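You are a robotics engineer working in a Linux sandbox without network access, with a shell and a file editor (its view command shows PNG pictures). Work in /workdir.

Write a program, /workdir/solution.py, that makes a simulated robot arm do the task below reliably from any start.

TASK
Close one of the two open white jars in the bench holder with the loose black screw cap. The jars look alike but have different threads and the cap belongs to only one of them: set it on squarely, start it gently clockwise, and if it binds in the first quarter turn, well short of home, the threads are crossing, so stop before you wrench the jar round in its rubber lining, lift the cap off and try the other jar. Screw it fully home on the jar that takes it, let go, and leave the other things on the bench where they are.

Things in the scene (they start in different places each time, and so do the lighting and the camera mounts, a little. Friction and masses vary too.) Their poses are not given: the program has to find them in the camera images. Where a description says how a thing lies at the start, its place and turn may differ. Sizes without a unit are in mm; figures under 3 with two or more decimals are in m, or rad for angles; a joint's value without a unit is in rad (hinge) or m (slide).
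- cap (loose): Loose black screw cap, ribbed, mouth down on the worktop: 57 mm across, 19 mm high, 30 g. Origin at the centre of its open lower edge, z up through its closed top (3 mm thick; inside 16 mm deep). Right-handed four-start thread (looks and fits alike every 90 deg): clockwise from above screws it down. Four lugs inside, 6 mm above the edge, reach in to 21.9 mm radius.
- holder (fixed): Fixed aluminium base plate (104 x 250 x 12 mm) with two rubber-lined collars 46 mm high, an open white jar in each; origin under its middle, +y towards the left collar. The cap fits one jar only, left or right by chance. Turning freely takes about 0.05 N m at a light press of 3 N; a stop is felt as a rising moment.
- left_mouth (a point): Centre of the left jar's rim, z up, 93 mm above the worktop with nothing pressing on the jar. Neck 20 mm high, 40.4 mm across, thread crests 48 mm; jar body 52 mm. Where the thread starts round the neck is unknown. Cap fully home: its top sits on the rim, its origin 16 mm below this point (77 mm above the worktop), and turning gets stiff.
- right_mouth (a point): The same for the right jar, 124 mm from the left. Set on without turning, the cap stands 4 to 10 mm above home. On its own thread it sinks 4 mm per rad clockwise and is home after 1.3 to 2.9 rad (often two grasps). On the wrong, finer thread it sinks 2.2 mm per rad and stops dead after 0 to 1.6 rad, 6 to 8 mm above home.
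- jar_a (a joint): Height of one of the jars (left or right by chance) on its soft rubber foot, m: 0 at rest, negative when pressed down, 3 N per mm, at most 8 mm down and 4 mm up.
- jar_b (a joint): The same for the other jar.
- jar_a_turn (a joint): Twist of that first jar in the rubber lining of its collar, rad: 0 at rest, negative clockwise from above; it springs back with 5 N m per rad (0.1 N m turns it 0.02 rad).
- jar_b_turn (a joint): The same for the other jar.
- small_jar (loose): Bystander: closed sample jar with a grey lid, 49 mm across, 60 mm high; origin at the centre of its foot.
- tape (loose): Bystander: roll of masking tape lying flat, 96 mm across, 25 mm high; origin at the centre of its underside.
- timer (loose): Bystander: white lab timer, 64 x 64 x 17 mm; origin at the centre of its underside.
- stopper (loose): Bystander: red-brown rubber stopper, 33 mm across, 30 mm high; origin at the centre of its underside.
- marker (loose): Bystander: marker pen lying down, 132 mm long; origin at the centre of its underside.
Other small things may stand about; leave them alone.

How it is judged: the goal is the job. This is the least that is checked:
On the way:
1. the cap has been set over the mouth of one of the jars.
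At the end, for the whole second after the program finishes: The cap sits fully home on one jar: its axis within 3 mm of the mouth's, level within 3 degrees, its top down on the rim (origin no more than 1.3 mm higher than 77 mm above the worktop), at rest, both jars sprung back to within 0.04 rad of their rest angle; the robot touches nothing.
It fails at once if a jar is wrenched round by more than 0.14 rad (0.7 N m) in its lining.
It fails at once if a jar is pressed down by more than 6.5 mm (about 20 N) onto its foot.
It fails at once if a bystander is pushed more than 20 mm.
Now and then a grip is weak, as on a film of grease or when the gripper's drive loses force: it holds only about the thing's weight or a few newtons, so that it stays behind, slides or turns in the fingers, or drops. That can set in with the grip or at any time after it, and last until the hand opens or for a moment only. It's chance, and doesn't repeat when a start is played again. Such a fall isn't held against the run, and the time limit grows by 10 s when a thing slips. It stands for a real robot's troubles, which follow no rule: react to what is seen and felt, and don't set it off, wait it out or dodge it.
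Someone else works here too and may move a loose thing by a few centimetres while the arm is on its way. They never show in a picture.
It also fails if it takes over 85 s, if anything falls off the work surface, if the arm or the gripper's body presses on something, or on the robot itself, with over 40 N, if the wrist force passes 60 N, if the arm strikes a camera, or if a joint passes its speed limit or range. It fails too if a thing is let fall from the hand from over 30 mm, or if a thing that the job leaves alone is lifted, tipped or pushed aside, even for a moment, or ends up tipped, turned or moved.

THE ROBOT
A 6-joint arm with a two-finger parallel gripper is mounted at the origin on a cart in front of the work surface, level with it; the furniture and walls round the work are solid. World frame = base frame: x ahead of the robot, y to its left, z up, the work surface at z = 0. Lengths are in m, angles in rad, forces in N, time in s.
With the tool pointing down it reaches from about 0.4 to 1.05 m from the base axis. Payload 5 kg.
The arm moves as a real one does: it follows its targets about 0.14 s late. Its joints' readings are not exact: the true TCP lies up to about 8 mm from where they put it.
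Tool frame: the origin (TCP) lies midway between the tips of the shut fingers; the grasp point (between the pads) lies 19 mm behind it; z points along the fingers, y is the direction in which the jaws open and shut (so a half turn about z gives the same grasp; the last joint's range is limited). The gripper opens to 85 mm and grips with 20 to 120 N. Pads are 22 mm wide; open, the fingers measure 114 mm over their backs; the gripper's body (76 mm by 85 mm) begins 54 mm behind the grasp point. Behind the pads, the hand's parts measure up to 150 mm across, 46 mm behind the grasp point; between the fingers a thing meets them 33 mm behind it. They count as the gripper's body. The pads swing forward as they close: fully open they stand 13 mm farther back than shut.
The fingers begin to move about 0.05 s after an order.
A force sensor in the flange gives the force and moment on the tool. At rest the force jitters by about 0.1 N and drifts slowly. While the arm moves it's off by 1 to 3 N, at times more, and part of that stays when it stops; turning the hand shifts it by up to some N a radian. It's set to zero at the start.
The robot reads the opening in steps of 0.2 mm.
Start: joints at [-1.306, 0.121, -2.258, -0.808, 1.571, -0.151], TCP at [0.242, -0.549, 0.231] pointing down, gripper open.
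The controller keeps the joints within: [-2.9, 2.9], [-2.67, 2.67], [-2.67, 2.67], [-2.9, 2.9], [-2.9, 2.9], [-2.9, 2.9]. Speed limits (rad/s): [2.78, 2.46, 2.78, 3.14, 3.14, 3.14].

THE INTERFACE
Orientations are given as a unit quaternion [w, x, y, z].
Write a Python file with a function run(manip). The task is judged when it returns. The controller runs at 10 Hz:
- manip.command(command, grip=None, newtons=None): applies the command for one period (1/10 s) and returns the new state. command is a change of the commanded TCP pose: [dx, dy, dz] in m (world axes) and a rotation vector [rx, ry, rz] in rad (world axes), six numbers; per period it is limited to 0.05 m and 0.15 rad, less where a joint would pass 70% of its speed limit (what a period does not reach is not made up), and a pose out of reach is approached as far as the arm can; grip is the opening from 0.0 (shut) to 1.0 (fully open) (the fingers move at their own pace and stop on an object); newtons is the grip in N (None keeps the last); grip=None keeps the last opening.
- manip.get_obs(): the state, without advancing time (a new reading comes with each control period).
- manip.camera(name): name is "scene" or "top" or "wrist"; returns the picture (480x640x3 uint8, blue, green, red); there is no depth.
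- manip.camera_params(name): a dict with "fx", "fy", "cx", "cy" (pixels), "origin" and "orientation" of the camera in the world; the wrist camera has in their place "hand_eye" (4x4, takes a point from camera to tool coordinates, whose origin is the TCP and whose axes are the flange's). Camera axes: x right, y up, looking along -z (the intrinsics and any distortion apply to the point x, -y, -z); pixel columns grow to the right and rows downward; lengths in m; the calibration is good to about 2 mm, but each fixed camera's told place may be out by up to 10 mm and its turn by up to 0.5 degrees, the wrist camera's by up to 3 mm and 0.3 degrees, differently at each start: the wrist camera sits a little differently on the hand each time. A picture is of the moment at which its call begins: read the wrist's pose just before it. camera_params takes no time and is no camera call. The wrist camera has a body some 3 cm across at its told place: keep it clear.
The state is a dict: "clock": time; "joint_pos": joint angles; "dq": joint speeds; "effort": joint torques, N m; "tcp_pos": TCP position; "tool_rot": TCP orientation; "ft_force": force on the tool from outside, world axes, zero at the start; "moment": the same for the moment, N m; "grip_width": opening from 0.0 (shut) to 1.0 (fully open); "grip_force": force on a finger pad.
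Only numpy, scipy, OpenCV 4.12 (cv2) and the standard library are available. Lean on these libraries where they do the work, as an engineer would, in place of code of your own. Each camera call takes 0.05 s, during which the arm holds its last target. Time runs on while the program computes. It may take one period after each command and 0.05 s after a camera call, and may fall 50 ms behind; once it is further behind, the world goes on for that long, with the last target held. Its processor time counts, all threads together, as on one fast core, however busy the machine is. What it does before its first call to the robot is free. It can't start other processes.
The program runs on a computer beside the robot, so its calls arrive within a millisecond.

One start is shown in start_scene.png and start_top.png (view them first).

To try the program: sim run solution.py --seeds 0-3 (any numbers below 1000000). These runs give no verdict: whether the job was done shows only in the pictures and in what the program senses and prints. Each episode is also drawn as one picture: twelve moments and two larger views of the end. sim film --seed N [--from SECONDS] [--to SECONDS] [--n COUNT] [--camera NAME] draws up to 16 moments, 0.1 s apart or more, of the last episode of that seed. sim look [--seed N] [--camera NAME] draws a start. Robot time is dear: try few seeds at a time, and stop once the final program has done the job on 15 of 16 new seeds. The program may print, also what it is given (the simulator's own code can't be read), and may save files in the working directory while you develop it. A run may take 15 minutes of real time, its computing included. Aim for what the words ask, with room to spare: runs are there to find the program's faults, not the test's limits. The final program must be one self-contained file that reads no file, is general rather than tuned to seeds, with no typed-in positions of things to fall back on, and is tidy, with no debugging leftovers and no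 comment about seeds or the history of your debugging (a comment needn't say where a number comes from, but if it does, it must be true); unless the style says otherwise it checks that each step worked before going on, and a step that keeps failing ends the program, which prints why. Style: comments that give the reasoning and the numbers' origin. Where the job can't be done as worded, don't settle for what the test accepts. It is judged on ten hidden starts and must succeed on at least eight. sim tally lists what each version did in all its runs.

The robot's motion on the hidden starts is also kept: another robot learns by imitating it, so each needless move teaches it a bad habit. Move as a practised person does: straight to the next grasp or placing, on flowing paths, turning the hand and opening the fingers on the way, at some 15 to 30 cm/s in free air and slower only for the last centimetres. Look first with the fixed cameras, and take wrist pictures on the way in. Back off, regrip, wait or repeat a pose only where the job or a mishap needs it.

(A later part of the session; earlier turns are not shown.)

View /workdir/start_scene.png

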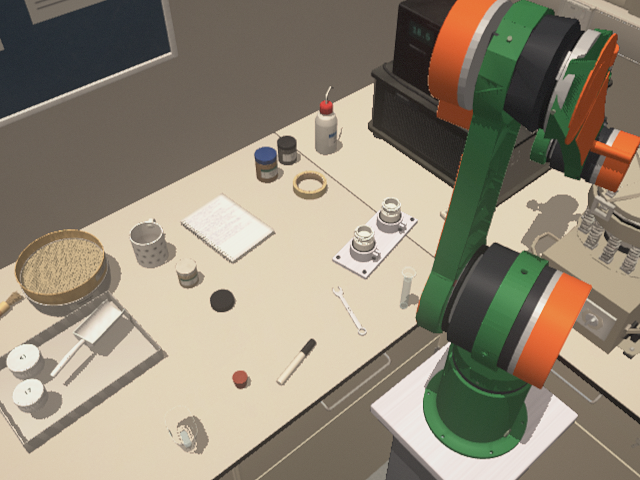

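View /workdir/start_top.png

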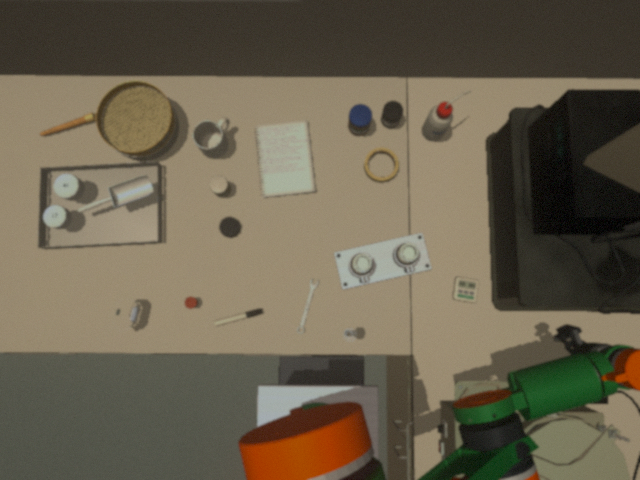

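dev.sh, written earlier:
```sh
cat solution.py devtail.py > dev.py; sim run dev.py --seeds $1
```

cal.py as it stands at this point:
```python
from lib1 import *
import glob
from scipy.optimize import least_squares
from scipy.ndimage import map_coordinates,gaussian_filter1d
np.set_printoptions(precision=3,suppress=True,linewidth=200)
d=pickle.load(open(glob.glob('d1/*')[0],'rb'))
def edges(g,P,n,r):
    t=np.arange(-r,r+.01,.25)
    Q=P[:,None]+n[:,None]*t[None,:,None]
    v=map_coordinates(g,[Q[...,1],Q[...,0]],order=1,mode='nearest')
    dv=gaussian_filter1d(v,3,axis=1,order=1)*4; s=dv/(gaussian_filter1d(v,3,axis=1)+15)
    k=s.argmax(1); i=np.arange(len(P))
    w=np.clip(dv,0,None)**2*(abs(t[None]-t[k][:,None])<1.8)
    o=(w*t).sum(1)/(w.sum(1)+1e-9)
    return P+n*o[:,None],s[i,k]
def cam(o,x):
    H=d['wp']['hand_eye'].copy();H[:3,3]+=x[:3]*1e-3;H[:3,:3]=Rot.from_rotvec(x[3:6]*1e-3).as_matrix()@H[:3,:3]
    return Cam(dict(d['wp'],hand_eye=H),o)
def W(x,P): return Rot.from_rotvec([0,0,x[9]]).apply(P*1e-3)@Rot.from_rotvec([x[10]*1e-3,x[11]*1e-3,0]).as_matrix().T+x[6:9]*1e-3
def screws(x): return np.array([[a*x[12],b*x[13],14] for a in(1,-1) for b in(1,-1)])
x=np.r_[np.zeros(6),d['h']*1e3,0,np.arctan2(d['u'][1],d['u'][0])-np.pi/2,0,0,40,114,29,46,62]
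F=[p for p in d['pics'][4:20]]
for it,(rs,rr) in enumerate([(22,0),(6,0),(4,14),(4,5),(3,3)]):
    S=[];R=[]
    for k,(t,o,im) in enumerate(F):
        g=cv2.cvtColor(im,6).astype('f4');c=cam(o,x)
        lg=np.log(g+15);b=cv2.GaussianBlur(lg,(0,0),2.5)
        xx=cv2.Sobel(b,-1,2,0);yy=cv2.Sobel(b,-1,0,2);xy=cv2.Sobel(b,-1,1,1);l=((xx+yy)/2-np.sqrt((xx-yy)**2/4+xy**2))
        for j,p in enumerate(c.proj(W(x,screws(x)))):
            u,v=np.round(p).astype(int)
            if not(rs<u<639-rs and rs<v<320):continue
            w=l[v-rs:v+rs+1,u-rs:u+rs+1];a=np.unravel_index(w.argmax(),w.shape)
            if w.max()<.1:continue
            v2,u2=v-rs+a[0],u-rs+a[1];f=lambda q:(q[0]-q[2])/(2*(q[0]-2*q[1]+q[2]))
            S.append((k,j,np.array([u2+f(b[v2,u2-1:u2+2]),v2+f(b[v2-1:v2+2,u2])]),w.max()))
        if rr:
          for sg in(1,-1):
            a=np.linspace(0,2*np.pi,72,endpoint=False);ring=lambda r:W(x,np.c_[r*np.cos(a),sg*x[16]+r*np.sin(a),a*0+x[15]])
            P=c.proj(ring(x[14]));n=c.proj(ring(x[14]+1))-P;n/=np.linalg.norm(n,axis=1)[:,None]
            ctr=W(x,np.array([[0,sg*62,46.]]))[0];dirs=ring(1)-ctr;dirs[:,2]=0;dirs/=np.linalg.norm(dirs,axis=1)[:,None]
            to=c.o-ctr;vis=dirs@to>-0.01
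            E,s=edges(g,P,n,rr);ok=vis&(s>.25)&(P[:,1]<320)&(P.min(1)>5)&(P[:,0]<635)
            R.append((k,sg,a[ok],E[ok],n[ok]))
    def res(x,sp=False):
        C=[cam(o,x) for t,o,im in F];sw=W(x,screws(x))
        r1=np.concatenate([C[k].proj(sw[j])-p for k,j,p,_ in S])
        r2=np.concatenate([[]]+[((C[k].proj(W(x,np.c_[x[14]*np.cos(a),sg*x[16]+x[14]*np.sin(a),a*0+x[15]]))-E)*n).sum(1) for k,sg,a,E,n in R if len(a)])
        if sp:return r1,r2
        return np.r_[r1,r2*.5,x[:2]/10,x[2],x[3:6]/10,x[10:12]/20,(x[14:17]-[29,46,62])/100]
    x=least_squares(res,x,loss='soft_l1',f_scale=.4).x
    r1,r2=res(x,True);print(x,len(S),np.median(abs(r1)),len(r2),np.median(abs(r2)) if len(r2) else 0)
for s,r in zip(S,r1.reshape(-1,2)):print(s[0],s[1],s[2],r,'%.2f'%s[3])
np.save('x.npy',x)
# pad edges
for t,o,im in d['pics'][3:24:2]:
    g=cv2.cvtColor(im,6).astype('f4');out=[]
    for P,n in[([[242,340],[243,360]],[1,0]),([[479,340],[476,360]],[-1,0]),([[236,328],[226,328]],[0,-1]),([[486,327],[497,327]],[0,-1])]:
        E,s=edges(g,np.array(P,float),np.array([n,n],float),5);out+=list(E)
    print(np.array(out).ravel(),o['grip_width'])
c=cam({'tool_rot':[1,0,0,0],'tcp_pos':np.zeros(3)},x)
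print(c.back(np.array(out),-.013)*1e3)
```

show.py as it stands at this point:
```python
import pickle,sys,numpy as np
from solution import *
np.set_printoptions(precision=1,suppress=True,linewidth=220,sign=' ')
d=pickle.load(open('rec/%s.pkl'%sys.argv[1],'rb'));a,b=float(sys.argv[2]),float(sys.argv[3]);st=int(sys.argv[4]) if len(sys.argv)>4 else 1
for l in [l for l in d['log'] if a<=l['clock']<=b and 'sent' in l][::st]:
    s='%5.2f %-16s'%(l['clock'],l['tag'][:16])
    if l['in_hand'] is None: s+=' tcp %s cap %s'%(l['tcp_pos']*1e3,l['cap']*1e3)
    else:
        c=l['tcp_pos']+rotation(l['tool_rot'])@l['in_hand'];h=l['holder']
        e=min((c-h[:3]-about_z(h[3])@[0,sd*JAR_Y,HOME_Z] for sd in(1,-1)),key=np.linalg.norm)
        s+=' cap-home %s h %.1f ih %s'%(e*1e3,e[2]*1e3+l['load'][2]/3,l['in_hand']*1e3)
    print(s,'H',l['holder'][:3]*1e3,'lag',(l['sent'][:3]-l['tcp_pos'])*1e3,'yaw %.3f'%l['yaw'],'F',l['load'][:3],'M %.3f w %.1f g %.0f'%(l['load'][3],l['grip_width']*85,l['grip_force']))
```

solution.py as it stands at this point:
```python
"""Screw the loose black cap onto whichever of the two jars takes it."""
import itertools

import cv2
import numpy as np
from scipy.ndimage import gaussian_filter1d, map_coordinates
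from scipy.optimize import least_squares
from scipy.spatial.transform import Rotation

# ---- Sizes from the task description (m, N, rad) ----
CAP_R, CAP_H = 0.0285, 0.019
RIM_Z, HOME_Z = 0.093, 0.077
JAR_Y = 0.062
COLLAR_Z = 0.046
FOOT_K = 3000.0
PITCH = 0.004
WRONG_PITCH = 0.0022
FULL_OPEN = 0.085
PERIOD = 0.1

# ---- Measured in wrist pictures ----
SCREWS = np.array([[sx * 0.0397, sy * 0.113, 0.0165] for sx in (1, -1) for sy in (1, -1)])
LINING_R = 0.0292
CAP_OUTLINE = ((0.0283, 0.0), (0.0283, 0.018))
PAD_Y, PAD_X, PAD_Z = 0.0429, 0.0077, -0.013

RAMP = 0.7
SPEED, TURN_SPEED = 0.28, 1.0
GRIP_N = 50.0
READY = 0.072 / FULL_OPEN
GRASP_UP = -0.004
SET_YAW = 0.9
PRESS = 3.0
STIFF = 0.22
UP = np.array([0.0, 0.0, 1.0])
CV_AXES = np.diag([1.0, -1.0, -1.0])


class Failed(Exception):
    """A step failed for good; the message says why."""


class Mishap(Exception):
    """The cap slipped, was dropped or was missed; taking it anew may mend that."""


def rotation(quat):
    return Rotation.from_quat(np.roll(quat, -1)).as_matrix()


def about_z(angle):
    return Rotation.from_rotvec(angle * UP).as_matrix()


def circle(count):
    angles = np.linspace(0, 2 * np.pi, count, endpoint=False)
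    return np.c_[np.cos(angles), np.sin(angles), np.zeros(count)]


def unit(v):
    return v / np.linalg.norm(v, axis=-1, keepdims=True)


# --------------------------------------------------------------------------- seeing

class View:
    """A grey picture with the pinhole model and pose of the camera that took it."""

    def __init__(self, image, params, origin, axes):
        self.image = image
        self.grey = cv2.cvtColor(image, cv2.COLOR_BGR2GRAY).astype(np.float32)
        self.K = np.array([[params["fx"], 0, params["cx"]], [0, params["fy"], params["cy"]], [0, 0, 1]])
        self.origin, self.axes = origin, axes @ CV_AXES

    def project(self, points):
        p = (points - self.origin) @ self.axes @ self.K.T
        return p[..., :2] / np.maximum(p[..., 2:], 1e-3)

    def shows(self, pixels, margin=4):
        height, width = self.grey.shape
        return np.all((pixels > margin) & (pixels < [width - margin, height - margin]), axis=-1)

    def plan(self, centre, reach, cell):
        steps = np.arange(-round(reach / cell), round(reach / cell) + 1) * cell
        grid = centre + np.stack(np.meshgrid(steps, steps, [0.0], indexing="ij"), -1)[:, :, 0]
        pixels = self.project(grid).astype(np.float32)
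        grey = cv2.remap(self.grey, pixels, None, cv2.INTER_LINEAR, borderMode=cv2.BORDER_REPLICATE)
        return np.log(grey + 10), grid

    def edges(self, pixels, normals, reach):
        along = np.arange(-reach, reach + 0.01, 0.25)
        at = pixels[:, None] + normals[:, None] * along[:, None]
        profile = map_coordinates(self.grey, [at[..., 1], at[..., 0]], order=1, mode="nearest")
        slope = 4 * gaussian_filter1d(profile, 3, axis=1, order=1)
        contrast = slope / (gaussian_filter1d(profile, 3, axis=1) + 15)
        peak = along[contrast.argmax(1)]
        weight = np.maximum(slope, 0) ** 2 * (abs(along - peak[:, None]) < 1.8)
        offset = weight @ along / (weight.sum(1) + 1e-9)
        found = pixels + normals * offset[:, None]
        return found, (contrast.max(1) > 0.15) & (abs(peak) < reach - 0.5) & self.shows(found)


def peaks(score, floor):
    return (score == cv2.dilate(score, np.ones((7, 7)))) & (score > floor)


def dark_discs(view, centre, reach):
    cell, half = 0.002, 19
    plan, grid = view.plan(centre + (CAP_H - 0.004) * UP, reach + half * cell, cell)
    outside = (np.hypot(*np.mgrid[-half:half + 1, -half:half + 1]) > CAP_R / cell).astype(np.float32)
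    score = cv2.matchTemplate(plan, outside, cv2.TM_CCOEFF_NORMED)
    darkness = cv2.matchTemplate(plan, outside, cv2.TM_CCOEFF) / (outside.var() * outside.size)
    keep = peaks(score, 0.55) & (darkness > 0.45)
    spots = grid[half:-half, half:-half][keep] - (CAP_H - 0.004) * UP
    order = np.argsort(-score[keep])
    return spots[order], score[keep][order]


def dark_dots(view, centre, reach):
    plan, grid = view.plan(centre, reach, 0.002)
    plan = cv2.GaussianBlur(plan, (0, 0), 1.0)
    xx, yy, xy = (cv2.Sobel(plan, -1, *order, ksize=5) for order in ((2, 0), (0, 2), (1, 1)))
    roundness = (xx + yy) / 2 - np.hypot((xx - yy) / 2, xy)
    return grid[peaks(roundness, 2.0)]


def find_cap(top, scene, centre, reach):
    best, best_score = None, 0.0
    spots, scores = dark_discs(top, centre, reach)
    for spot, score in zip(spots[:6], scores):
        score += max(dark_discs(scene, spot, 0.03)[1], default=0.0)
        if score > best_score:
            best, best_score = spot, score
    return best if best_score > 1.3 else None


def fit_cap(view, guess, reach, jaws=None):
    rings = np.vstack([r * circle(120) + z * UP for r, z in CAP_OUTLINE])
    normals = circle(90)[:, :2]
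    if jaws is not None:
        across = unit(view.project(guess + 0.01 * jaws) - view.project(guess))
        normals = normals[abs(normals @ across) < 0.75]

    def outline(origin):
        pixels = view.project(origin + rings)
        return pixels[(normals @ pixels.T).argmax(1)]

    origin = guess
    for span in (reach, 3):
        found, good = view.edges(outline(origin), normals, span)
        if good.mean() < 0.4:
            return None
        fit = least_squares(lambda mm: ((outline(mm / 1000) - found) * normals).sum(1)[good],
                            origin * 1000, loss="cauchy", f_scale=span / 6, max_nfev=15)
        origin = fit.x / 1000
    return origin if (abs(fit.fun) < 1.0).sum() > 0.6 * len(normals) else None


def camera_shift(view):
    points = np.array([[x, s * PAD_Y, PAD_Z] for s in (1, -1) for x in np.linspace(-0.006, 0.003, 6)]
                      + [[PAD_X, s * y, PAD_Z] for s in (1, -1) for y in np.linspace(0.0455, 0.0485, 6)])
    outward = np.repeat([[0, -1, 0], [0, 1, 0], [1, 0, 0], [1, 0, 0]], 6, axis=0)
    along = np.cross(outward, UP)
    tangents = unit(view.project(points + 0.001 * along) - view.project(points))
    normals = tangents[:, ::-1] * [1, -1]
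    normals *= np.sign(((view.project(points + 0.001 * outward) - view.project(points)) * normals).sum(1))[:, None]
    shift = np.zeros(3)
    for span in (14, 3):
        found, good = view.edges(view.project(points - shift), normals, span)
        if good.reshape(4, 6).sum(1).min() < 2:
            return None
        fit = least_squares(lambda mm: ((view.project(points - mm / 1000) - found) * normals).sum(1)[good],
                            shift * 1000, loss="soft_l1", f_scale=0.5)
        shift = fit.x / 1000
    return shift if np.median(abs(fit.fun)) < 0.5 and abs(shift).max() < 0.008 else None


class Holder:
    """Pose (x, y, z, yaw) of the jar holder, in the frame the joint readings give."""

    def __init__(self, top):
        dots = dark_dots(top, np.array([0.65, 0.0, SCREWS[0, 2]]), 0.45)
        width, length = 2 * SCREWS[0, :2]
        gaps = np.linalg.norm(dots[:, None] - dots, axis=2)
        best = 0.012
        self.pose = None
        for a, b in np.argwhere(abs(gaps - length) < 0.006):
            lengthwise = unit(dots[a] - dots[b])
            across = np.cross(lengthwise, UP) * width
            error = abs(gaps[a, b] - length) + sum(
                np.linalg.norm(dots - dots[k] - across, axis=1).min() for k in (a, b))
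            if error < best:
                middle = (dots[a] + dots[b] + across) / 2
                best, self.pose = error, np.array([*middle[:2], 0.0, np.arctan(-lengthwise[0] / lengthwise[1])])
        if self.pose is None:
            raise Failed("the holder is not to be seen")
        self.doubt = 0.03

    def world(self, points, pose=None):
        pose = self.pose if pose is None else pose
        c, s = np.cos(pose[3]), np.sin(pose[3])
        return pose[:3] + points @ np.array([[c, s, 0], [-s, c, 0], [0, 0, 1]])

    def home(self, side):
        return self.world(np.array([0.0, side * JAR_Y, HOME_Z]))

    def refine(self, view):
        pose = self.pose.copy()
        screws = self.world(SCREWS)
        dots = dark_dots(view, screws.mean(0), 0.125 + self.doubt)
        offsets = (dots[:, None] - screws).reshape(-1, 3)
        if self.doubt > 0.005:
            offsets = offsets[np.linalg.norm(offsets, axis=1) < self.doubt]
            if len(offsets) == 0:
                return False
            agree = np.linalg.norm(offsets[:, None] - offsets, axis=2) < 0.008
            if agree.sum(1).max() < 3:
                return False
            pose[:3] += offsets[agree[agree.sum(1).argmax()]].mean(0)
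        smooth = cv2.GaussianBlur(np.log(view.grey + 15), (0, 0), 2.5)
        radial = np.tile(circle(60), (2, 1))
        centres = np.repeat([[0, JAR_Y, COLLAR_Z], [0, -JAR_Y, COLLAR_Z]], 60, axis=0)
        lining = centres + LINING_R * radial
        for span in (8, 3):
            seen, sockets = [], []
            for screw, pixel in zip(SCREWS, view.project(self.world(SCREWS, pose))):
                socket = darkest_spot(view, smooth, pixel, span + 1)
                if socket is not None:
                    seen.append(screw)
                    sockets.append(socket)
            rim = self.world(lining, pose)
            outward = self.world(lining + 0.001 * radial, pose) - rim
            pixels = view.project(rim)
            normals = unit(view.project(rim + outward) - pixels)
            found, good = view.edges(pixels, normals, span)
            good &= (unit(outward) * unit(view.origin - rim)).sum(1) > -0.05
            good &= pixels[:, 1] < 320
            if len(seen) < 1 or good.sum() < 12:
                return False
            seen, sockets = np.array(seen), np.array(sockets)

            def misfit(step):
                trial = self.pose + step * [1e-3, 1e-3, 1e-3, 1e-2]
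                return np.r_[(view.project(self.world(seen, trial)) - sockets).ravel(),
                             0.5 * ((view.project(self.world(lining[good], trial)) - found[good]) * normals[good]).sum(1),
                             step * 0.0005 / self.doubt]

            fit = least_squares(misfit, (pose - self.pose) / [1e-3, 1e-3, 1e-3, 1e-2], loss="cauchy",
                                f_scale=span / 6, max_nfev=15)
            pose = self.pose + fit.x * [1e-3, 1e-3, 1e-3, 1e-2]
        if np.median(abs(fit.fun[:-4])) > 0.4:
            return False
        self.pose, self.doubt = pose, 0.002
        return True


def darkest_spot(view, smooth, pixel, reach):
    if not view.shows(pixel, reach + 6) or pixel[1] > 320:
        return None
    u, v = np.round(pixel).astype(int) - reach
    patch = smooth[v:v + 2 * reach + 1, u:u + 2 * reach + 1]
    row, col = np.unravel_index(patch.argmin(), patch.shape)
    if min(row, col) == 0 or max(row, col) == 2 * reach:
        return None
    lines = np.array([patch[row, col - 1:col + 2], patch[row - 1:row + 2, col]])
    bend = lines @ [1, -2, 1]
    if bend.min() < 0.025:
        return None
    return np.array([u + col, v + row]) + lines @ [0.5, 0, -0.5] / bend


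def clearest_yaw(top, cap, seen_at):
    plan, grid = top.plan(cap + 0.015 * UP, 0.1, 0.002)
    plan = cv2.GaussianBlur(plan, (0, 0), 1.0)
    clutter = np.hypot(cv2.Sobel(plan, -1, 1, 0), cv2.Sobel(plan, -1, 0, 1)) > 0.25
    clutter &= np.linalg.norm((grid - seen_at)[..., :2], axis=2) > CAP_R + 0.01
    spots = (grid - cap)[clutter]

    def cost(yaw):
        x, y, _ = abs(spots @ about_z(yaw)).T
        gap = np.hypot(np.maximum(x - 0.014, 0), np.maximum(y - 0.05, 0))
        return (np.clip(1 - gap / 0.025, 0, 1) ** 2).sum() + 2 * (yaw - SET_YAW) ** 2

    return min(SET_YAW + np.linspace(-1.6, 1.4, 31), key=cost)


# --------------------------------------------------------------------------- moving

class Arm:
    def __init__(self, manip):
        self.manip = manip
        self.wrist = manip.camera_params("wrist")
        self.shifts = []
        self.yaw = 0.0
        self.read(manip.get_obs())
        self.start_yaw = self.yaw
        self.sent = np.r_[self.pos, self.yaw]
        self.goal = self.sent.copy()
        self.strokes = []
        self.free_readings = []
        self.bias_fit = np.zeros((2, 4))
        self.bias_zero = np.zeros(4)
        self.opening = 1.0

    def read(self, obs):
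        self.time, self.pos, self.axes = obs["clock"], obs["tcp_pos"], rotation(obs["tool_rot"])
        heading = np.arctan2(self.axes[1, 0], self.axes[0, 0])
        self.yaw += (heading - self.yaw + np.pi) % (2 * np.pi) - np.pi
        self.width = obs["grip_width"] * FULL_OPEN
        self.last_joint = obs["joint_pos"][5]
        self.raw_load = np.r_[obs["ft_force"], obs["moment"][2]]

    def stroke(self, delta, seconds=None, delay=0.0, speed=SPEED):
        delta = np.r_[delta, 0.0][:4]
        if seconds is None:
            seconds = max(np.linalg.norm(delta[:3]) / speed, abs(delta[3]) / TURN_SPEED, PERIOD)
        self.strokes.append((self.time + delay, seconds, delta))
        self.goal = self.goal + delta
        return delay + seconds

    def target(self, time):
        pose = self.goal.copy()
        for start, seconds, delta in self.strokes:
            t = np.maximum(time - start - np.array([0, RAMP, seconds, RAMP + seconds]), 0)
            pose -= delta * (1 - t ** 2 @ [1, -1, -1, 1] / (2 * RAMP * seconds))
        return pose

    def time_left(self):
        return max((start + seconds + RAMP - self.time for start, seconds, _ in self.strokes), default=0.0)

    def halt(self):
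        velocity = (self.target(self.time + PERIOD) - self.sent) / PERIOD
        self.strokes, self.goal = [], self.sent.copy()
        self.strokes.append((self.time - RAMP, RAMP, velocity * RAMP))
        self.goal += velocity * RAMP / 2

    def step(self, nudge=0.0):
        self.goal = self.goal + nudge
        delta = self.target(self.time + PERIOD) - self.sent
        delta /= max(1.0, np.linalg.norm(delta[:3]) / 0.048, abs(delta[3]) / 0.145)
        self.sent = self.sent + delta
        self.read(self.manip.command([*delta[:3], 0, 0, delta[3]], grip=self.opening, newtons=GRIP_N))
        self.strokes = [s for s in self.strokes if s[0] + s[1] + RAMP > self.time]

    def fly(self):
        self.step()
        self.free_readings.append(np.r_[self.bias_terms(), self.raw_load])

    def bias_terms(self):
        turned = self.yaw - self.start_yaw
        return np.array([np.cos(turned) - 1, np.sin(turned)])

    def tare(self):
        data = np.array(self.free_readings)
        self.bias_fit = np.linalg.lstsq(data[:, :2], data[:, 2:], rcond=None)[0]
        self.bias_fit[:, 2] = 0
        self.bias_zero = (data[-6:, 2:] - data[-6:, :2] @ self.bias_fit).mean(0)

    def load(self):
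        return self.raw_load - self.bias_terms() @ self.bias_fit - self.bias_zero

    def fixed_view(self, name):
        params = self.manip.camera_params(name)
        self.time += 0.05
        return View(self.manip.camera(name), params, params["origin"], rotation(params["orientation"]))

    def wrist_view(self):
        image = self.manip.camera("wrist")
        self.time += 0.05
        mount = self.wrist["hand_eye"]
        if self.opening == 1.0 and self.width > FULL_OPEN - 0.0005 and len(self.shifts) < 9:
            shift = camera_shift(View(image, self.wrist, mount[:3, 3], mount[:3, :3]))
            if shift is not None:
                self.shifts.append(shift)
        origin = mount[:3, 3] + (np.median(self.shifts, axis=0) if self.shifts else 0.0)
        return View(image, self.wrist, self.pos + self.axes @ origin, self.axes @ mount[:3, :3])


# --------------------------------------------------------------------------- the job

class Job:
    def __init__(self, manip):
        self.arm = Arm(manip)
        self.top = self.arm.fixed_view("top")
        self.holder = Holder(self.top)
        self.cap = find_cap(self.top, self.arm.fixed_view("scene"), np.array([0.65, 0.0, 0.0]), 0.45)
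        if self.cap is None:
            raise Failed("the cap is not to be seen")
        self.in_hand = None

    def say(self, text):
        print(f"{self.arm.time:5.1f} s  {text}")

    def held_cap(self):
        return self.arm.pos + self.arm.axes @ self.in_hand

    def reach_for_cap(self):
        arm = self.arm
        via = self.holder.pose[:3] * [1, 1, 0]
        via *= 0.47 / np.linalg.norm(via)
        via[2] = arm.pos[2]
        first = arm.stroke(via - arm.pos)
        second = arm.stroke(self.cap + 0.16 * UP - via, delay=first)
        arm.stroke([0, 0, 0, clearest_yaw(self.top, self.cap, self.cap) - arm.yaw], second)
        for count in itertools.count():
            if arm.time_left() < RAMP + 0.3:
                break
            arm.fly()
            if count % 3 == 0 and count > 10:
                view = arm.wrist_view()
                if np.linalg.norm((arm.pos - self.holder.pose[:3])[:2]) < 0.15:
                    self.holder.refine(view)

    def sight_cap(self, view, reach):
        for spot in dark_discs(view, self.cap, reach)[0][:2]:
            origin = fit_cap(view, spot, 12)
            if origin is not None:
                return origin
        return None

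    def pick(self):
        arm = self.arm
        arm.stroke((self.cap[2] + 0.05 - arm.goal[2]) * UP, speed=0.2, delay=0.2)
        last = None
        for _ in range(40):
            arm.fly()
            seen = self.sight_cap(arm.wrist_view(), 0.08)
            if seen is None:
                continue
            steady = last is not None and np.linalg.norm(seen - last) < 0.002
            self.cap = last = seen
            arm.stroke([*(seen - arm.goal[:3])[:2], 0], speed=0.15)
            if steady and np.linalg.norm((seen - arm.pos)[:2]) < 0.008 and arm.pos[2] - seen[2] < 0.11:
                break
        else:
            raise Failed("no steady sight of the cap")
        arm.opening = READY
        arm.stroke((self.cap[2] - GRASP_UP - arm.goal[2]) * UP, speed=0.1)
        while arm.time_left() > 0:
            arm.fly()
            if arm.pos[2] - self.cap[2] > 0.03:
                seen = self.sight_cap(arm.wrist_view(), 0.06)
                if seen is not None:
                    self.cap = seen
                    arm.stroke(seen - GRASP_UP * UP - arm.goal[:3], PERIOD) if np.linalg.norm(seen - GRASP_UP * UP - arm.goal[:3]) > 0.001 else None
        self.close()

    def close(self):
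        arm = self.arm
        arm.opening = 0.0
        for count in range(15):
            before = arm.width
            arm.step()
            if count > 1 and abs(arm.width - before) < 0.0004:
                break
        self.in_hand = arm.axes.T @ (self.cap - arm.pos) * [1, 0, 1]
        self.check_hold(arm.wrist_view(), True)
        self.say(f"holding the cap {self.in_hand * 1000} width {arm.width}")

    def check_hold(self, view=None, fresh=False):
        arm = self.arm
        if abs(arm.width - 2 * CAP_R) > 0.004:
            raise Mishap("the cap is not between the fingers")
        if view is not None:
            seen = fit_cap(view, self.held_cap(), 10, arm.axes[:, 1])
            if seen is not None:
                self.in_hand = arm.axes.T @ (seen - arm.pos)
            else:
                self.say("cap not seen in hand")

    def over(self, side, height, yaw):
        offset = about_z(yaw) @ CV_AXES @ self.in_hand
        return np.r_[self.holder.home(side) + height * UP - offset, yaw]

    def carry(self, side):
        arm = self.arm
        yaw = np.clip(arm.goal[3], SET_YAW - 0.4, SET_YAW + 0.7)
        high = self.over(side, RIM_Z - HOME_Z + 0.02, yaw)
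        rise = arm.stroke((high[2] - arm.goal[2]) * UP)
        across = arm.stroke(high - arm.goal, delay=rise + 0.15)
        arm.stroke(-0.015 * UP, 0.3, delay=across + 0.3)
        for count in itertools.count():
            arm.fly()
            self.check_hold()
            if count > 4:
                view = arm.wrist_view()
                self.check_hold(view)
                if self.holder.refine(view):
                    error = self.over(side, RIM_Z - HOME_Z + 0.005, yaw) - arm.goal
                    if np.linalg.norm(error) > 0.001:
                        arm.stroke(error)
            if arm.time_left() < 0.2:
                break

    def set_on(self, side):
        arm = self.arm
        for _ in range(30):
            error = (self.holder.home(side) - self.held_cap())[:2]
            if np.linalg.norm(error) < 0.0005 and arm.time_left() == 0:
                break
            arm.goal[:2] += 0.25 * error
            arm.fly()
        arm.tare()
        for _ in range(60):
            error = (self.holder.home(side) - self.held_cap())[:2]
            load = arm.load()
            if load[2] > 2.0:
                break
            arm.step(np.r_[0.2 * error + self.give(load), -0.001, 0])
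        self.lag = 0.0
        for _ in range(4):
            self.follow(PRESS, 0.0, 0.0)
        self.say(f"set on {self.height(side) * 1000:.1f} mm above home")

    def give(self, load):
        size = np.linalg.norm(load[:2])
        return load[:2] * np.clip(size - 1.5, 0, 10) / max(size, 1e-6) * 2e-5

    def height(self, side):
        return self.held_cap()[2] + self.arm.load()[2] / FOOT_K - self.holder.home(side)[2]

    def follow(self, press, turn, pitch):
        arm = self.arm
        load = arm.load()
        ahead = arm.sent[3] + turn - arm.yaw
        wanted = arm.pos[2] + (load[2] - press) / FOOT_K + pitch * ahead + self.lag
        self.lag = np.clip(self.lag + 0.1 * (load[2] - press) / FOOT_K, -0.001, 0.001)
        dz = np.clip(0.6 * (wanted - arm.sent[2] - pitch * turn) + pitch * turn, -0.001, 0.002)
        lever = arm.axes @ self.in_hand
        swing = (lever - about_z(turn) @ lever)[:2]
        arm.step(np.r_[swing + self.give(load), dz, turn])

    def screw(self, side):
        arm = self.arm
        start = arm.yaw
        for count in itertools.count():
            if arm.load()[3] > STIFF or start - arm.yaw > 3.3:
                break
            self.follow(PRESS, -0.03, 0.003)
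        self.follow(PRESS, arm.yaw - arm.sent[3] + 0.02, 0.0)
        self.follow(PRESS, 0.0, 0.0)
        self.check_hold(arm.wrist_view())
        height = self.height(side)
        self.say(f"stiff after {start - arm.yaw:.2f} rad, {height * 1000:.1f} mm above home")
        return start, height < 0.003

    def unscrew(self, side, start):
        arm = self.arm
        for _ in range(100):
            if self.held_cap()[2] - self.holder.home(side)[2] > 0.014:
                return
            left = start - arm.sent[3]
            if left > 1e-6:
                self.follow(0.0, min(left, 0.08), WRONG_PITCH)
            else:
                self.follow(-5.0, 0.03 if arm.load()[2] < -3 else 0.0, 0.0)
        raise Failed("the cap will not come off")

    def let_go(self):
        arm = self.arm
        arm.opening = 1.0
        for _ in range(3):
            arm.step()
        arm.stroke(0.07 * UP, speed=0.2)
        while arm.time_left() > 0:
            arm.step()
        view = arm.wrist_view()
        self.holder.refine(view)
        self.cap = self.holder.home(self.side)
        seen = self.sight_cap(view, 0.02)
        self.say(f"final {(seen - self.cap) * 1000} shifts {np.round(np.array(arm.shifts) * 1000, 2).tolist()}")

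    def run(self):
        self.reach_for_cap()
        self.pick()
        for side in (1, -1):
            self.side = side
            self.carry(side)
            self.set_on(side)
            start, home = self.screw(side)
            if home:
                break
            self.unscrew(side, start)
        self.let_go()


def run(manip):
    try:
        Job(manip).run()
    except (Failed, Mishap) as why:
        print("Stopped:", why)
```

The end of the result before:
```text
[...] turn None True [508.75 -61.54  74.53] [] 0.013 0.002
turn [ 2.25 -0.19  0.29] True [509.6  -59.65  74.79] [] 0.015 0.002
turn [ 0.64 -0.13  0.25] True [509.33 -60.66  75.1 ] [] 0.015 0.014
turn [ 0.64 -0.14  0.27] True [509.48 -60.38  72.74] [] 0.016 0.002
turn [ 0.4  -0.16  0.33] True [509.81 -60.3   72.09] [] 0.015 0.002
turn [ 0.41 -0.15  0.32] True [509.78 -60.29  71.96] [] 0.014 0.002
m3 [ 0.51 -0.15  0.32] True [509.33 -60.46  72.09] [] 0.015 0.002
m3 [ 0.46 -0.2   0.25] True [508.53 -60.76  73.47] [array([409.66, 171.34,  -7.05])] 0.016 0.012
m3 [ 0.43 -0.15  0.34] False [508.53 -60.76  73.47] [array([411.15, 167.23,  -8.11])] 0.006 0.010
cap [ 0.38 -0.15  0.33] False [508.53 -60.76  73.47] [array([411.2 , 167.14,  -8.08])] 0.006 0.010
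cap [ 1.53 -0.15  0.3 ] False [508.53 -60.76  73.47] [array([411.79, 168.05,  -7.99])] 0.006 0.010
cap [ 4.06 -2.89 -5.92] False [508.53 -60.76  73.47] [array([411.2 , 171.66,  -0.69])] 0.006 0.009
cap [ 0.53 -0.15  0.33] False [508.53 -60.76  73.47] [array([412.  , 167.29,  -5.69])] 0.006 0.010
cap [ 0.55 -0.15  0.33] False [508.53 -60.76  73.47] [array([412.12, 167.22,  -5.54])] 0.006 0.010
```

```bash
cd /workdir; sed -e 's/return Cam(dict(d\[.wp.\],hand_eye=H),o)/c=Cam(dict(d["wp"],hand_eye=H),o);c.k=x[17:];return c/' -e 's/29,46,62\]$/29,46,62,0,0,0,0]/' -e 's/,(x\[14:17\]-\[29,46,62\])\/100\]/,(x[14:17]-[29,46,62])\/100,x[17:]\/100]/' -e 's/\[4:20\]/[2:22]/' -e '/^# pad/,$d' -e '/^for s,r in zip/s/:print/:\n  if abs(r).max()>.35:print/' -e "s/^np.save.*//" cal.py > cal2.py
sed -i 's/^def edges/def pr(s,P):\n    c=(P-s.o)@s.R;q=c[...,:2]\/c[...,2:];k=s.k;q=q*(1+k[0]*1e-2*(q**2).sum(-1,keepdims=True));return q*(s.K[0,0]+k[1])+s.K[:2,2]+k[2:4]\nCam.proj=pr\ndef edges/' cal2.py; python3 cal2.py
```

```text
[  -0.752   -3.3      0.002   -6.284    2.23    -0.308  474.132 -112.02     1.339   -0.602    1.011    4.134   39.705  113.155   29.      46.      62.       0.302   -1.801   -3.355    1.122] 44 0.0772274318825481 0 0
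[  -0.958   -3.584    0.001   -8.652    1.521   -0.798  474.107 -112.127    2.68    -0.601    0.03     4.864   39.684  113.22    29.      46.      62.       0.079   -3.457   -2.807    1.129] 47 0.07414675314257124 0 0
[  -0.887   -2.695    0.006   -7.547    3.95    -0.613  474.348 -112.122    0.275   -0.601   -0.441    2.746   39.706  113.144   29.175   43.199   61.592    0.543   -0.94    -2.214    1.235] 47 0.1353011028227371 1100 0.183673427430755
[  -0.43    -2.581    0.008   -7.01     4.205   -0.46   474.29  -112.025   -0.817   -0.602    0.163    2.628   39.729  113.123   29.204   43.447   61.581    0.361    0.874   -2.217    0.973] 47 0.1656810991818105 1060 0.18307938468184365
[  -0.437   -2.574    0.008   -7.017    4.273   -0.444  474.299 -112.025   -0.931   -0.602    0.162    2.401   39.729  113.119   29.201   43.445   61.58     0.35     1.026   -2.207    1.005] 47 0.17101290833106475 1057 0.1800761697432088
0 1 [ 46.255 308.819] [-0.851  0.544] 0.21
1 3 [129.259 293.239] [-0.365  0.318] 0.21
3 2 [ 70.173 132.488] [ 1.832 -0.522] 0.14
11 0 [415.251 193.011] [-0.433  0.266] 0.17
15 1 [613.977  93.932] [-1.523  0.242] 0.14
15 2 [301.967 316.066] [-0.408 -0.043] 0.19
16 0 [262.893 256.878] [-0.485  0.068] 0.16
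17 0 [263.073 257.806] [-0.36   0.173] 0.16
18 0 [271.878 140.228] [-0.469  0.002] 0.12
18 2 [320.444 252.429] [-0.553 -0.22 ] 0.16
19 0 [608.803  99.227] [-0.314 -0.36 ] 0.15
19 2 [500.705 190.205] [-0.464 -0.403] 0.17
```

```bash
cd /workdir; sed -i 's/via\[2\] = arm.pos\[2\]$/via[2] = arm.pos[2] + 0.03/' solution.py; sh dev.sh 0
```

```text
seed 0: ran (10.0 s)
  peaks (forces smoothed over 0.04 s; joint_speed as a share of its limit): {'wrist_N': 1.39, 'joint_speed': 0.39}
  printed:
    Stopped: no steady sight of the cap
    rec/16674.pkl
seed 0 drawn, picture: /workdir/pics/film_10_0.png
1 run
```

```bash
cd /workdir; cat > pv.py <<'E'
import pickle,sys,numpy as np,cv2
d=pickle.load(open('rec/%s.pkl'%sys.argv[1],'rb'));a,b=float(sys.argv[2]),float(sys.argv[3]);n=int(sys.argv[4])
P=[p for p in d['pics'] if a<=p[1]['clock']<=b];P=[P[i] for i in sorted(set(np.linspace(0,len(P)-1,n).round().astype(int)))];I=[]
for t,o,im in P:
    im=(255*(im/255.)**.8).astype('u1');cv2.putText(im,'%s %.2f'%(o['tag'],o['clock']),(5,20),0,.7,(0,0,255),2);I.append(im)
while len(I)%3:I.append(I[0]*0)
cv2.imwrite('m.png',np.vstack([np.hstack(I[i:i+3]) for i in range(0,len(I),3)]))
E
python3 pv.py 16674 2 6 6; python3 show.py 16674 0 10 3
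```

View /workdir/m.png

```text
 0.10 reach_for_cap<ru tcp [ 242.2 -548.5  230.7] cap [ 424.  172.    0.] H [ 484.5 -110.3    0. ] lag [ 0.9  1.8  0.1] yaw -1.155 F [ 0.  0.  0.] M 0.000 w 84.9 g 0
 0.40 reach_for_cap<ru tcp [ 244.8 -543.6  230.8] cap [ 424.  172.    0.] H [ 484.5 -110.3    0. ] lag [ 11.4  23.8   1.8] yaw -1.138 F [-1.2 -0.8  0.6] M -0.003 w 84.9 g 0
 0.70 reach_for_cap<ru tcp [ 262.3 -508.1  234.3] cap [ 424.  172.    0.] H [ 484.5 -110.3    0. ] lag [ 22.7  47.6   2.4] yaw -1.036 F [-2.7 -0.5 -0.2] M 0.005 w 84.9 g 0
 1.00 reach_for_cap<ru tcp [ 294.2 -442.5  238.9] cap [ 424.  172.    0.] H [ 484.5 -110.3    0. ] lag [ 27.5  57.4   2.9] yaw -0.848 F [-2.9  0.3 -1.4] M 0.010 w 84.9 g 0
 1.30 reach_for_cap<ru tcp [ 330.9 -367.   244.7] cap [ 424.  172.    0.] H [ 484.5 -110.3    0. ] lag [ 27.5  57.3   2.1] yaw -0.630 F [-6.5 -0.6 -0.5] M 0.024 w 84.9 g 0
 1.65 reach_for_cap<ru tcp [ 371.6 -283.6  250.1] cap [ 424.  172.    0.] H [ 484.5 -110.3    0. ] lag [ 29.6  61.8   2.7] yaw -0.386 F [-5.8 -0.2  0.4] M 0.044 w 84.9 g 0
 2.00 reach_for_cap<ru tcp [ 413.4 -195.2  255.6] cap [ 424.  172.    0.] H [ 484.5 -110.3    0. ] lag [24.6 61.7 -1.2] yaw -0.132 F [-8.2 -3.1 -0.4] M 0.067 w 84.9 g 0
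 2.35 reach_for_cap<ru tcp [ 444.6 -107.   254.6] cap [ 424.  172.    0.] H [ 473.5 -110.    -3.6] lag [  4.6  63.6 -17.1] yaw 0.124 F [-8.6 -5.1 -0.7] M 0.072 w 84.9 g 0
 2.70 pick<run         tcp [448.6 -16.4 232.6] cap [ 424.  172.    0.] H [ 472.9 -110.6   -4.6] lag [ -9.2  64.4 -27.4] yaw 0.378 F [-9.7 -5.7 -1.1] M 0.093 w 84.9 g 0
 3.15 pick<run         tcp [ 435.5   98.1  191.1] cap [410.2 170.7  -8.7] H [ 472.9 -110.6   -4.6] lag [-15.3  47.9 -39. ] yaw 0.658 F [-9.1 -7.8  0.3] M 0.118 w 84.9 g 0
 3.60 pick<run         tcp [ 425.6  169.4  126.9] cap [410.9 167.6  -8.2] H [ 472.9 -110.6   -4.6] lag [-15.2   0.8 -47.9] yaw 0.873 F [ -9.9 -11.   -1.9] M 0.133 w 84.9 g 0
 4.05 pick<run         tcp [ 418.1  173.2   61.7] cap [411.8 167.2  -6. ] H [ 472.9 -110.6   -4.6] lag [ -6.9  -5.5 -11.7] yaw 0.904 F [-10.9  -9.6  -0.4] M 0.130 w 84.9 g 0
 4.50 pick<run         tcp [ 423.6  170.9   55. ] cap [411.8 167.3  -5.6] H [ 472.9 -110.6   -4.6] lag [-11.8  -3.7  -5. ] yaw 0.901 F [ -9.9 -10.3  -1. ] M 0.134 w 84.9 g 0
 4.95 pick<run         tcp [ 423.5  170.5   53.6] cap [411.9 167.3  -5.6] H [ 472.9 -110.6   -4.6] lag [-11.6  -3.2  -3.6] yaw 0.900 F [-10.  -10.6  -0.4] M 0.128 w 84.9 g 0
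 5.40 pick<run         tcp [ 423.6  170.5   53.5] cap [411.8 167.3  -5.6] H [ 472.9 -110.6   -4.6] lag [-11.7  -3.2  -3.5] yaw 0.900 F [-10.1 -10.3  -0.1] M 0.136 w 84.9 g 0
 5.85 pick<run         tcp [ 423.5  170.5   53.5] cap [411.8 167.3  -5.6] H [ 472.9 -110.6   -4.6] lag [-11.7  -3.2  -3.5] yaw 0.900 F [-10.3 -10.5  -0.5] M 0.139 w 84.9 g 0
 6.30 pick<run         tcp [ 423.5  170.5   53.4] cap [411.8 167.3  -5.6] H [ 472.9 -110.6   -4.6] lag [-11.6  -3.2  -3.4] yaw 0.900 F [-10.2 -10.5  -0.4] M 0.138 w 84.9 g 0
 6.75 pick<run         tcp [ 423.5  170.5   53.4] cap [411.8 167.3  -5.6] H [ 472.9 -110.6   -4.6] lag [-11.6  -3.2  -3.4] yaw 0.900 F [-10.2 -10.5  -0.4] M 0.142 w 84.9 g 0
 7.20 pick<run         tcp [ 423.5  170.5   53.4] cap [411.9 167.3  -5.6] H [ 472.9 -110.6   -4.6] lag [-11.6  -3.2  -3.4] yaw 0.900 F [-10.3 -10.5  -0.4] M 0.139 w 84.9 g 0
 7.65 pick<run         tcp [ 423.4  170.5   53.4] cap [411.8 167.3  -5.6] H [ 472.9 -110.6   -4.6] lag [-11.6  -3.2  -3.4] yaw 0.900 F [-10.1 -10.6  -0.4] M 0.139 w 84.9 g 0
 8.10 pick<run         tcp [ 423.4  170.5   53.4] cap [411.8 167.3  -5.6] H [ 472.9 -110.6   -4.6] lag [-11.6  -3.2  -3.4] yaw 0.900 F [ -9.9 -10.3  -0.6] M 0.138 w 84.9 g 0
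 8.55 pick<run         tcp [ 423.4  170.5   53.4] cap [411.8 167.3  -5.6] H [ 472.9 -110.6   -4.6] lag [-11.6  -3.2  -3.4] yaw 0.900 F [ -9.8 -10.4  -0.5] M 0.136 w 84.9 g 0
```

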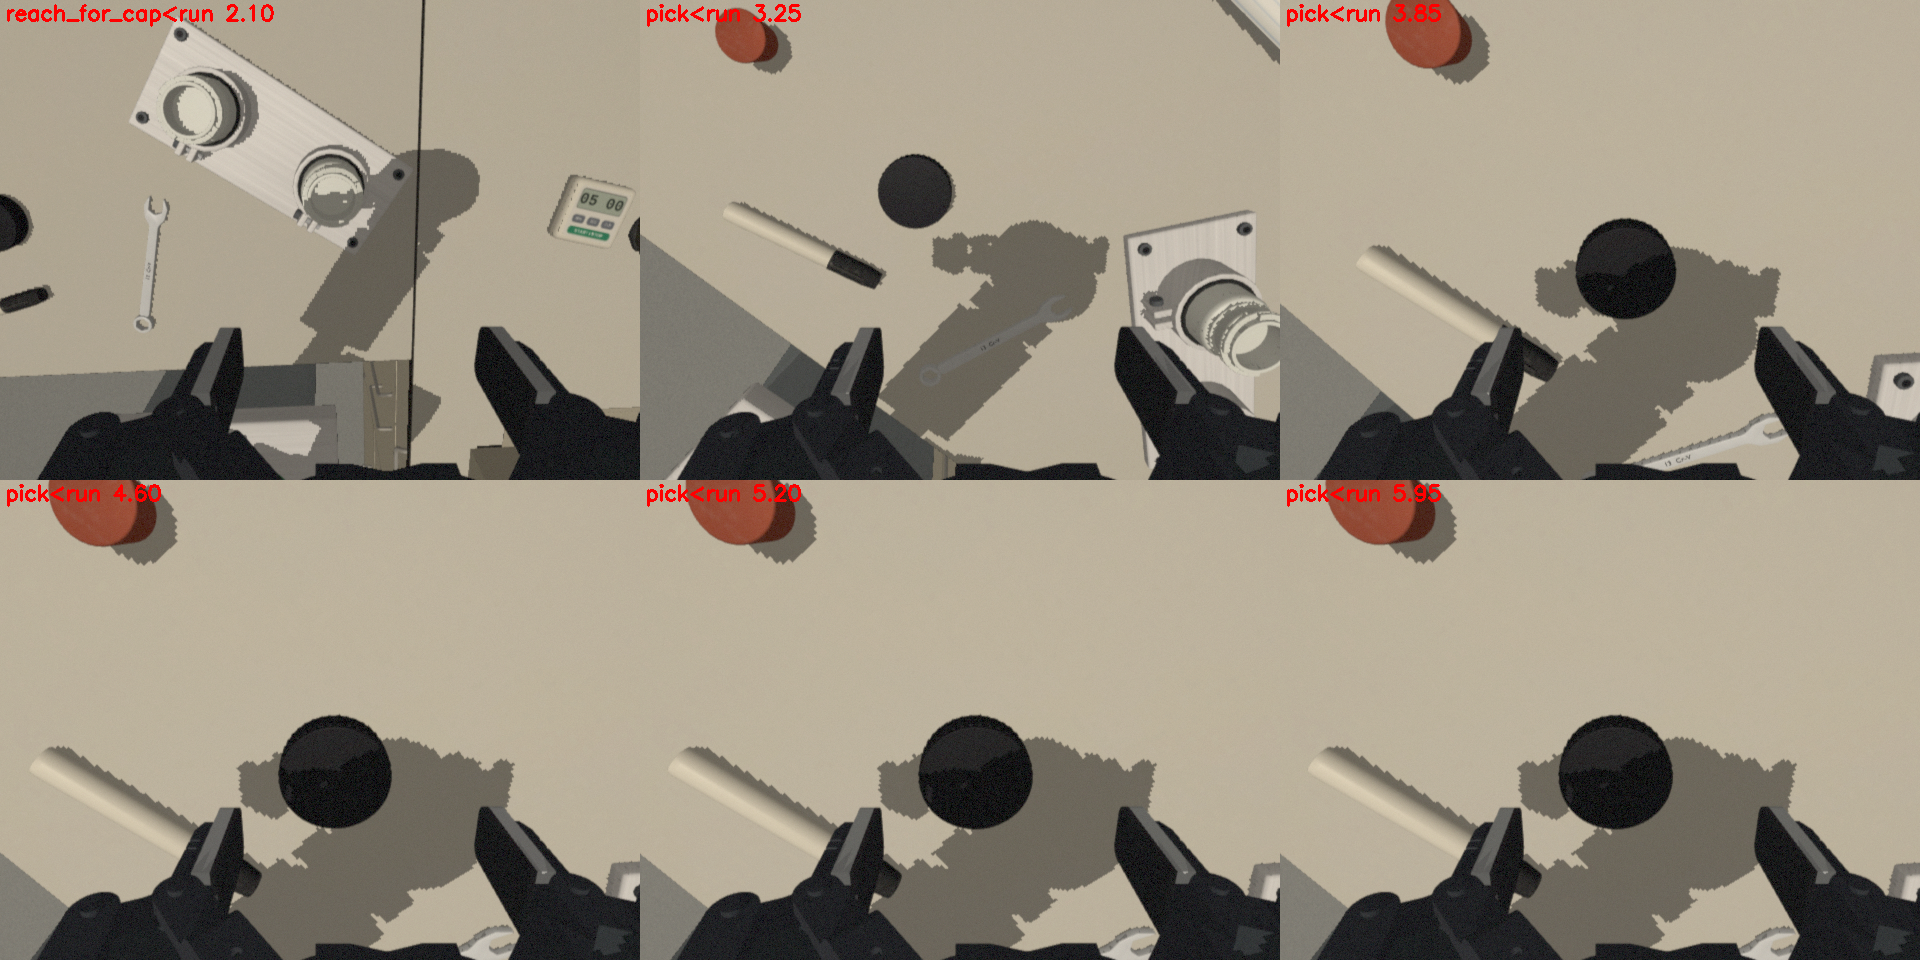

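```bash
cd /workdir; python3 -c "
import pickle,numpy as np,glob
from solution import *
np.set_printoptions(precision=3,suppress=True,linewidth=200)
d=pickle.load(open('rec/16674.pkl','rb'))
for l in d['log'][12:42]: print('%.2f'%l['clock'],l['joint_pos'],l['dq'],l['c'][:3]*1e3,l['sent'][:3]*1e3,l['tcp_pos']*1e3,rotation(l['tool_rot'])[:2,2])
"
```

```text
1.30 [-1.021 -0.179 -2.503 -0.756  1.571 -0.391] [ 0.484 -0.361 -0.218  0.142 -0.001 -0.242] [12.225 25.133  1.697] [ 358.364 -309.726  246.866] [ 330.907 -367.048  244.726] [ 0.002 -0.003]
1.45 [-0.946 -0.23  -2.531 -0.734  1.571 -0.425] [ 0.51  -0.314 -0.164  0.142 -0.    -0.203] [18.337 37.7    2.546] [ 376.7   -272.027  249.412] [ 349.133 -329.401  247.255] [ 0.002 -0.003]
1.55 [-0.902 -0.256 -2.544 -0.723  1.571 -0.44 ] [ 0.429 -0.217 -0.097  0.113 -0.001 -0.158] [12.225 25.133  1.697] [ 388.925 -246.893  251.109] [ 359.06  -309.065  249.301] [ 0.003 -0.004]
1.65 [-0.846 -0.279 -2.554 -0.707  1.571 -0.46 ] [ 0.657 -0.251 -0.11   0.17   0.001 -0.192] [12.225 25.133  1.697] [ 401.149 -221.76   252.807] [ 371.577 -283.603  250.099] [ 0.002 -0.002]
1.80 [-0.75  -0.313 -2.567 -0.687  1.571 -0.484] [ 0.597 -0.176 -0.043  0.109 -0.001 -0.137] [18.219 37.707  2.461] [ 419.368 -184.053  255.267] [ 391.662 -241.43   253.197] [ 0.003 -0.003]
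1.90 [-0.701 -0.325 -2.568 -0.679  1.571 -0.494] [ 0.472 -0.072  0.003  0.067  0.    -0.109] [10.398 25.251  0.372] [ 429.767 -158.802  255.64 ] [ 401.78  -220.936  255.512] [ 0.005 -0.004]
2.00 [-0.64  -0.33  -2.568 -0.671  1.571 -0.508] [ 0.707 -0.032  0.002  0.072  0.002 -0.145] [ 8.189 25.393 -1.231] [ 437.956 -133.409  254.408] [ 413.376 -195.158  255.571] [ 0.002 -0.002]
2.15 [-0.54  -0.331 -2.568 -0.667  1.571 -0.529] [ 0.596  0.001  0.    -0.004 -0.    -0.14 ] [ 8.141 38.356 -4.853] [446.097 -95.052 249.555] [ 430.369 -152.624  255.622] [ 0.001 -0.001]
2.25 [-0.492 -0.331 -2.568 -0.67   1.571 -0.54 ] [ 0.448  0.017 -0.013 -0.075 -0.    -0.135] [ 2.665 25.749 -5.24 ] [448.762 -69.304 244.315] [ 437.597 -132.1    255.916] [ 0.003 -0.002]
2.35 [-0.435 -0.327 -2.573 -0.683  1.571 -0.559] [ 0.657  0.063 -0.092 -0.171  0.001 -0.188] [ 0.456 25.891 -6.843] [449.218 -43.413 237.472] [ 444.588 -106.993  254.552] [ 0.007 -0.003]
2.50 [-0.341 -0.314 -2.592 -0.713  1.571 -0.585] [ 0.565  0.104 -0.148 -0.232  0.    -0.167] [ -3.341  39.096 -13.186] [445.876  -4.317 224.286] [449.115 -63.738 245.655] [ 0.005 -0.002]
2.60 [-0.296 -0.304 -2.606 -0.734  1.571 -0.598] [ 0.436  0.105 -0.133 -0.256 -0.    -0.146] [-3.242 26.129 -9.527] [442.634  21.812 214.759] [448.717 -42.281 239.061] [ 0.003 -0.001]
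2.70 [-0.239 -0.289 -2.624 -0.773  1.571 -0.617] [ 0.657  0.196 -0.221 -0.458 -0.    -0.186] [-3.242 26.129 -9.527] [439.392  47.941 205.232] [448.606 -16.436 232.614] [ 0.009 -0.002]
2.85 [-0.143 -0.251 -2.655 -0.839  1.571 -0.641] [ 0.589  0.306 -0.167 -0.439  0.001 -0.141] [ -5.879  39.192 -14.604] [433.514  87.133 190.628] [442.047  27.406 215.754] [ 0.006 -0.001]
3.00 [-0.068 -0.205 -2.669 -0.898  1.571 -0.659] [ 0.611  0.384 -0.049 -0.538 -0.    -0.148] [ -7.233  33.822 -17.602] [426.281 120.955 173.027] [438.039  60.668 203.456] [ 0.004 -0.   ]
3.15 [ 0.018 -0.138 -2.674 -0.972  1.571 -0.675] [ 0.607  0.569 -0.009 -0.626  0.    -0.115] [ -6.123  25.102 -20.968] [420.158 146.057 152.059] [435.487  98.116 191.069] [0.006 0.   ]
3.30 [ 0.093 -0.046 -2.674 -1.061  1.571 -0.687] [ 0.464  0.724  0.001 -0.787 -0.    -0.091] [ -5.014  16.414 -24.334] [415.145 162.472 127.724] [431.957 131.026 173.536] [0.003 0.   ]
3.45 [ 0.147  0.067 -2.674 -1.17   1.571 -0.697] [ 0.309  0.85   0.001 -0.938 -0.005 -0.066] [ -3.904   7.757 -26.272] [411.24  170.229 101.452] [428.67  154.77  151.968] [ 0.001 -0.   ]
3.60 [ 0.18   0.195 -2.674 -1.297  1.57  -0.703] [ 0.163  0.944  0.003 -1.038 -0.003 -0.039] [ -0.912  -0.023 -22.524] [410.328 170.205  78.929] [425.565 169.373 126.853] [-0.002 -0.001]
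3.75 [ 0.194  0.329 -2.674 -1.423  1.57  -0.707] [ 0.024  0.876  0.003 -0.899  0.001 -0.024] [  0.26   -1.088 -16.071] [410.588 169.118  62.857] [421.208 174.702  99.319] [-0.008 -0.002]
3.90 [ 0.194  0.441 -2.671 -1.525  1.57  -0.71 ] [-0.01   0.643  0.051 -0.624  0.001 -0.021] [ 0.276 -0.832 -9.643] [410.864 168.286  53.214] [417.7   174.114  76.029] [-0.016 -0.004]
4.05 [ 0.192  0.517 -2.662 -1.592  1.57  -0.712] [-0.016  0.382  0.05  -0.369  0.001 -0.015] [ 0.252 -0.562 -3.214] [411.116 167.724  50.   ] [418.052 173.247  61.702] [-0.016 -0.004]
4.20 [ 0.19   0.556 -2.656 -1.626  1.57  -0.714] [-0.022  0.143  0.036 -0.136 -0.004 -0.011] [ 0.251 -0.313 -0.   ] [411.368 167.411  50.   ] [419.157 172.278  54.494] [-0.015 -0.004]
4.35 [ 0.187  0.565 -2.652 -1.637  1.569 -0.715] [-0.017 -0.002  0.015 -0.015 -0.001 -0.006] [ 0.226 -0.13   0.   ] [411.593 167.281  50.   ] [422.116 171.471  54.204] [-0.009 -0.003]
4.50 [ 0.185  0.564 -2.651 -1.638  1.569 -0.715] [-0.007 -0.001  0.003 -0.003 -0.002 -0.001] [ 0.148 -0.028  0.   ] [411.741 167.253  50.   ] [423.552 170.95   55.041] [-0.006 -0.003]
4.65 [ 0.185  0.564 -2.651 -1.638  1.569 -0.715] [-0.003  0.009  0.006  0.    -0.001 -0.002] [0.075 0.015 0.   ] [411.816 167.267  50.   ] [424.011 170.73   55.05 ] [-0.005 -0.003]
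4.80 [ 0.185  0.567 -2.65  -1.638  1.569 -0.716] [ 0.001  0.016  0.003  0.    -0.001  0.   ] [0.025 0.021 0.   ] [411.841 167.288  50.   ] [423.806 170.595  54.229] [-0.007 -0.003]
4.95 [ 0.185  0.568 -2.65  -1.638  1.569 -0.716] [0.001 0.004 0.001 0.001 0.    0.001] [-0.003  0.016  0.   ] [411.839 167.304  50.   ] [423.489 170.516  53.57 ] [-0.008 -0.003]
5.10 [ 0.185  0.568 -2.65  -1.638  1.569 -0.716] [ 0.001 -0.001  0.002 -0.     0.    -0.001] [0.    0.015 0.   ] [411.839 167.319  50.   ] [423.513 170.517  53.52 ] [-0.008 -0.003]
5.25 [ 0.185  0.568 -2.65  -1.638  1.569 -0.716] [ 0.     0.     0.     0.    -0.001 -0.   ] [0.001 0.006 0.   ] [411.84  167.326  50.   ] [423.541 170.521  53.532] [-0.008 -0.003]
```

```bash
cd /workdir; python3 -c "
import pickle,numpy as np,glob
from solution import *
np.set_printoptions(precision=4,suppress=True,linewidth=200)
L=pickle.load(open('rec/16674.pkl','rb'))['log']+pickle.load(open(glob.glob('d1/*')[0],'rb'))['log']
q=np.array([l['joint_pos'] for l in L]);p=np.array([l['tcp_pos'] for l in L])
w=(p[:,0]+1j*p[:,1])*np.exp(-1j*q[:,0]);print(w.imag.mean(),w.imag.std())
Z=w.real+1j*p[:,2]
for s in (1,-1):
  A=np.c_[q[:,0]*0+1,np.exp(-1j*q[:,1]),np.exp(-1j*(q[:,1]+s*q[:,2])),np.exp(-1j*(q[:,1]+s*q[:,2]+q[:,3]))]
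  c=np.linalg.lstsq(A,Z,rcond=None)[0];print(c,abs(A@c-Z).max())
  e=np.exp(-1j*(q[:,1]+s*q[:,2]+q[:,3])).mean();print(c[0]+c[3]*e,abs(c[1]+c[2]*np.exp(1j*s*2.67)))
"
```

```text
0.09024648834596045 0.0001284112404889005
[ 0.1863+0.1997j  0.631 -0.3955j  0.5922-0.1793j -0.0212+0.105j ] 0.012561587661767308
(0.24612435788611087+0.11333314329972559j) 0.18785692759017056
[0.    +0.3491j 0.    +0.4156j 0.    +0.4133j 0.2315+0.2575j] 2.5320054736986614e-07
(0.25727785901792577+0.11725375757060727j) 0.19365894039325088
```

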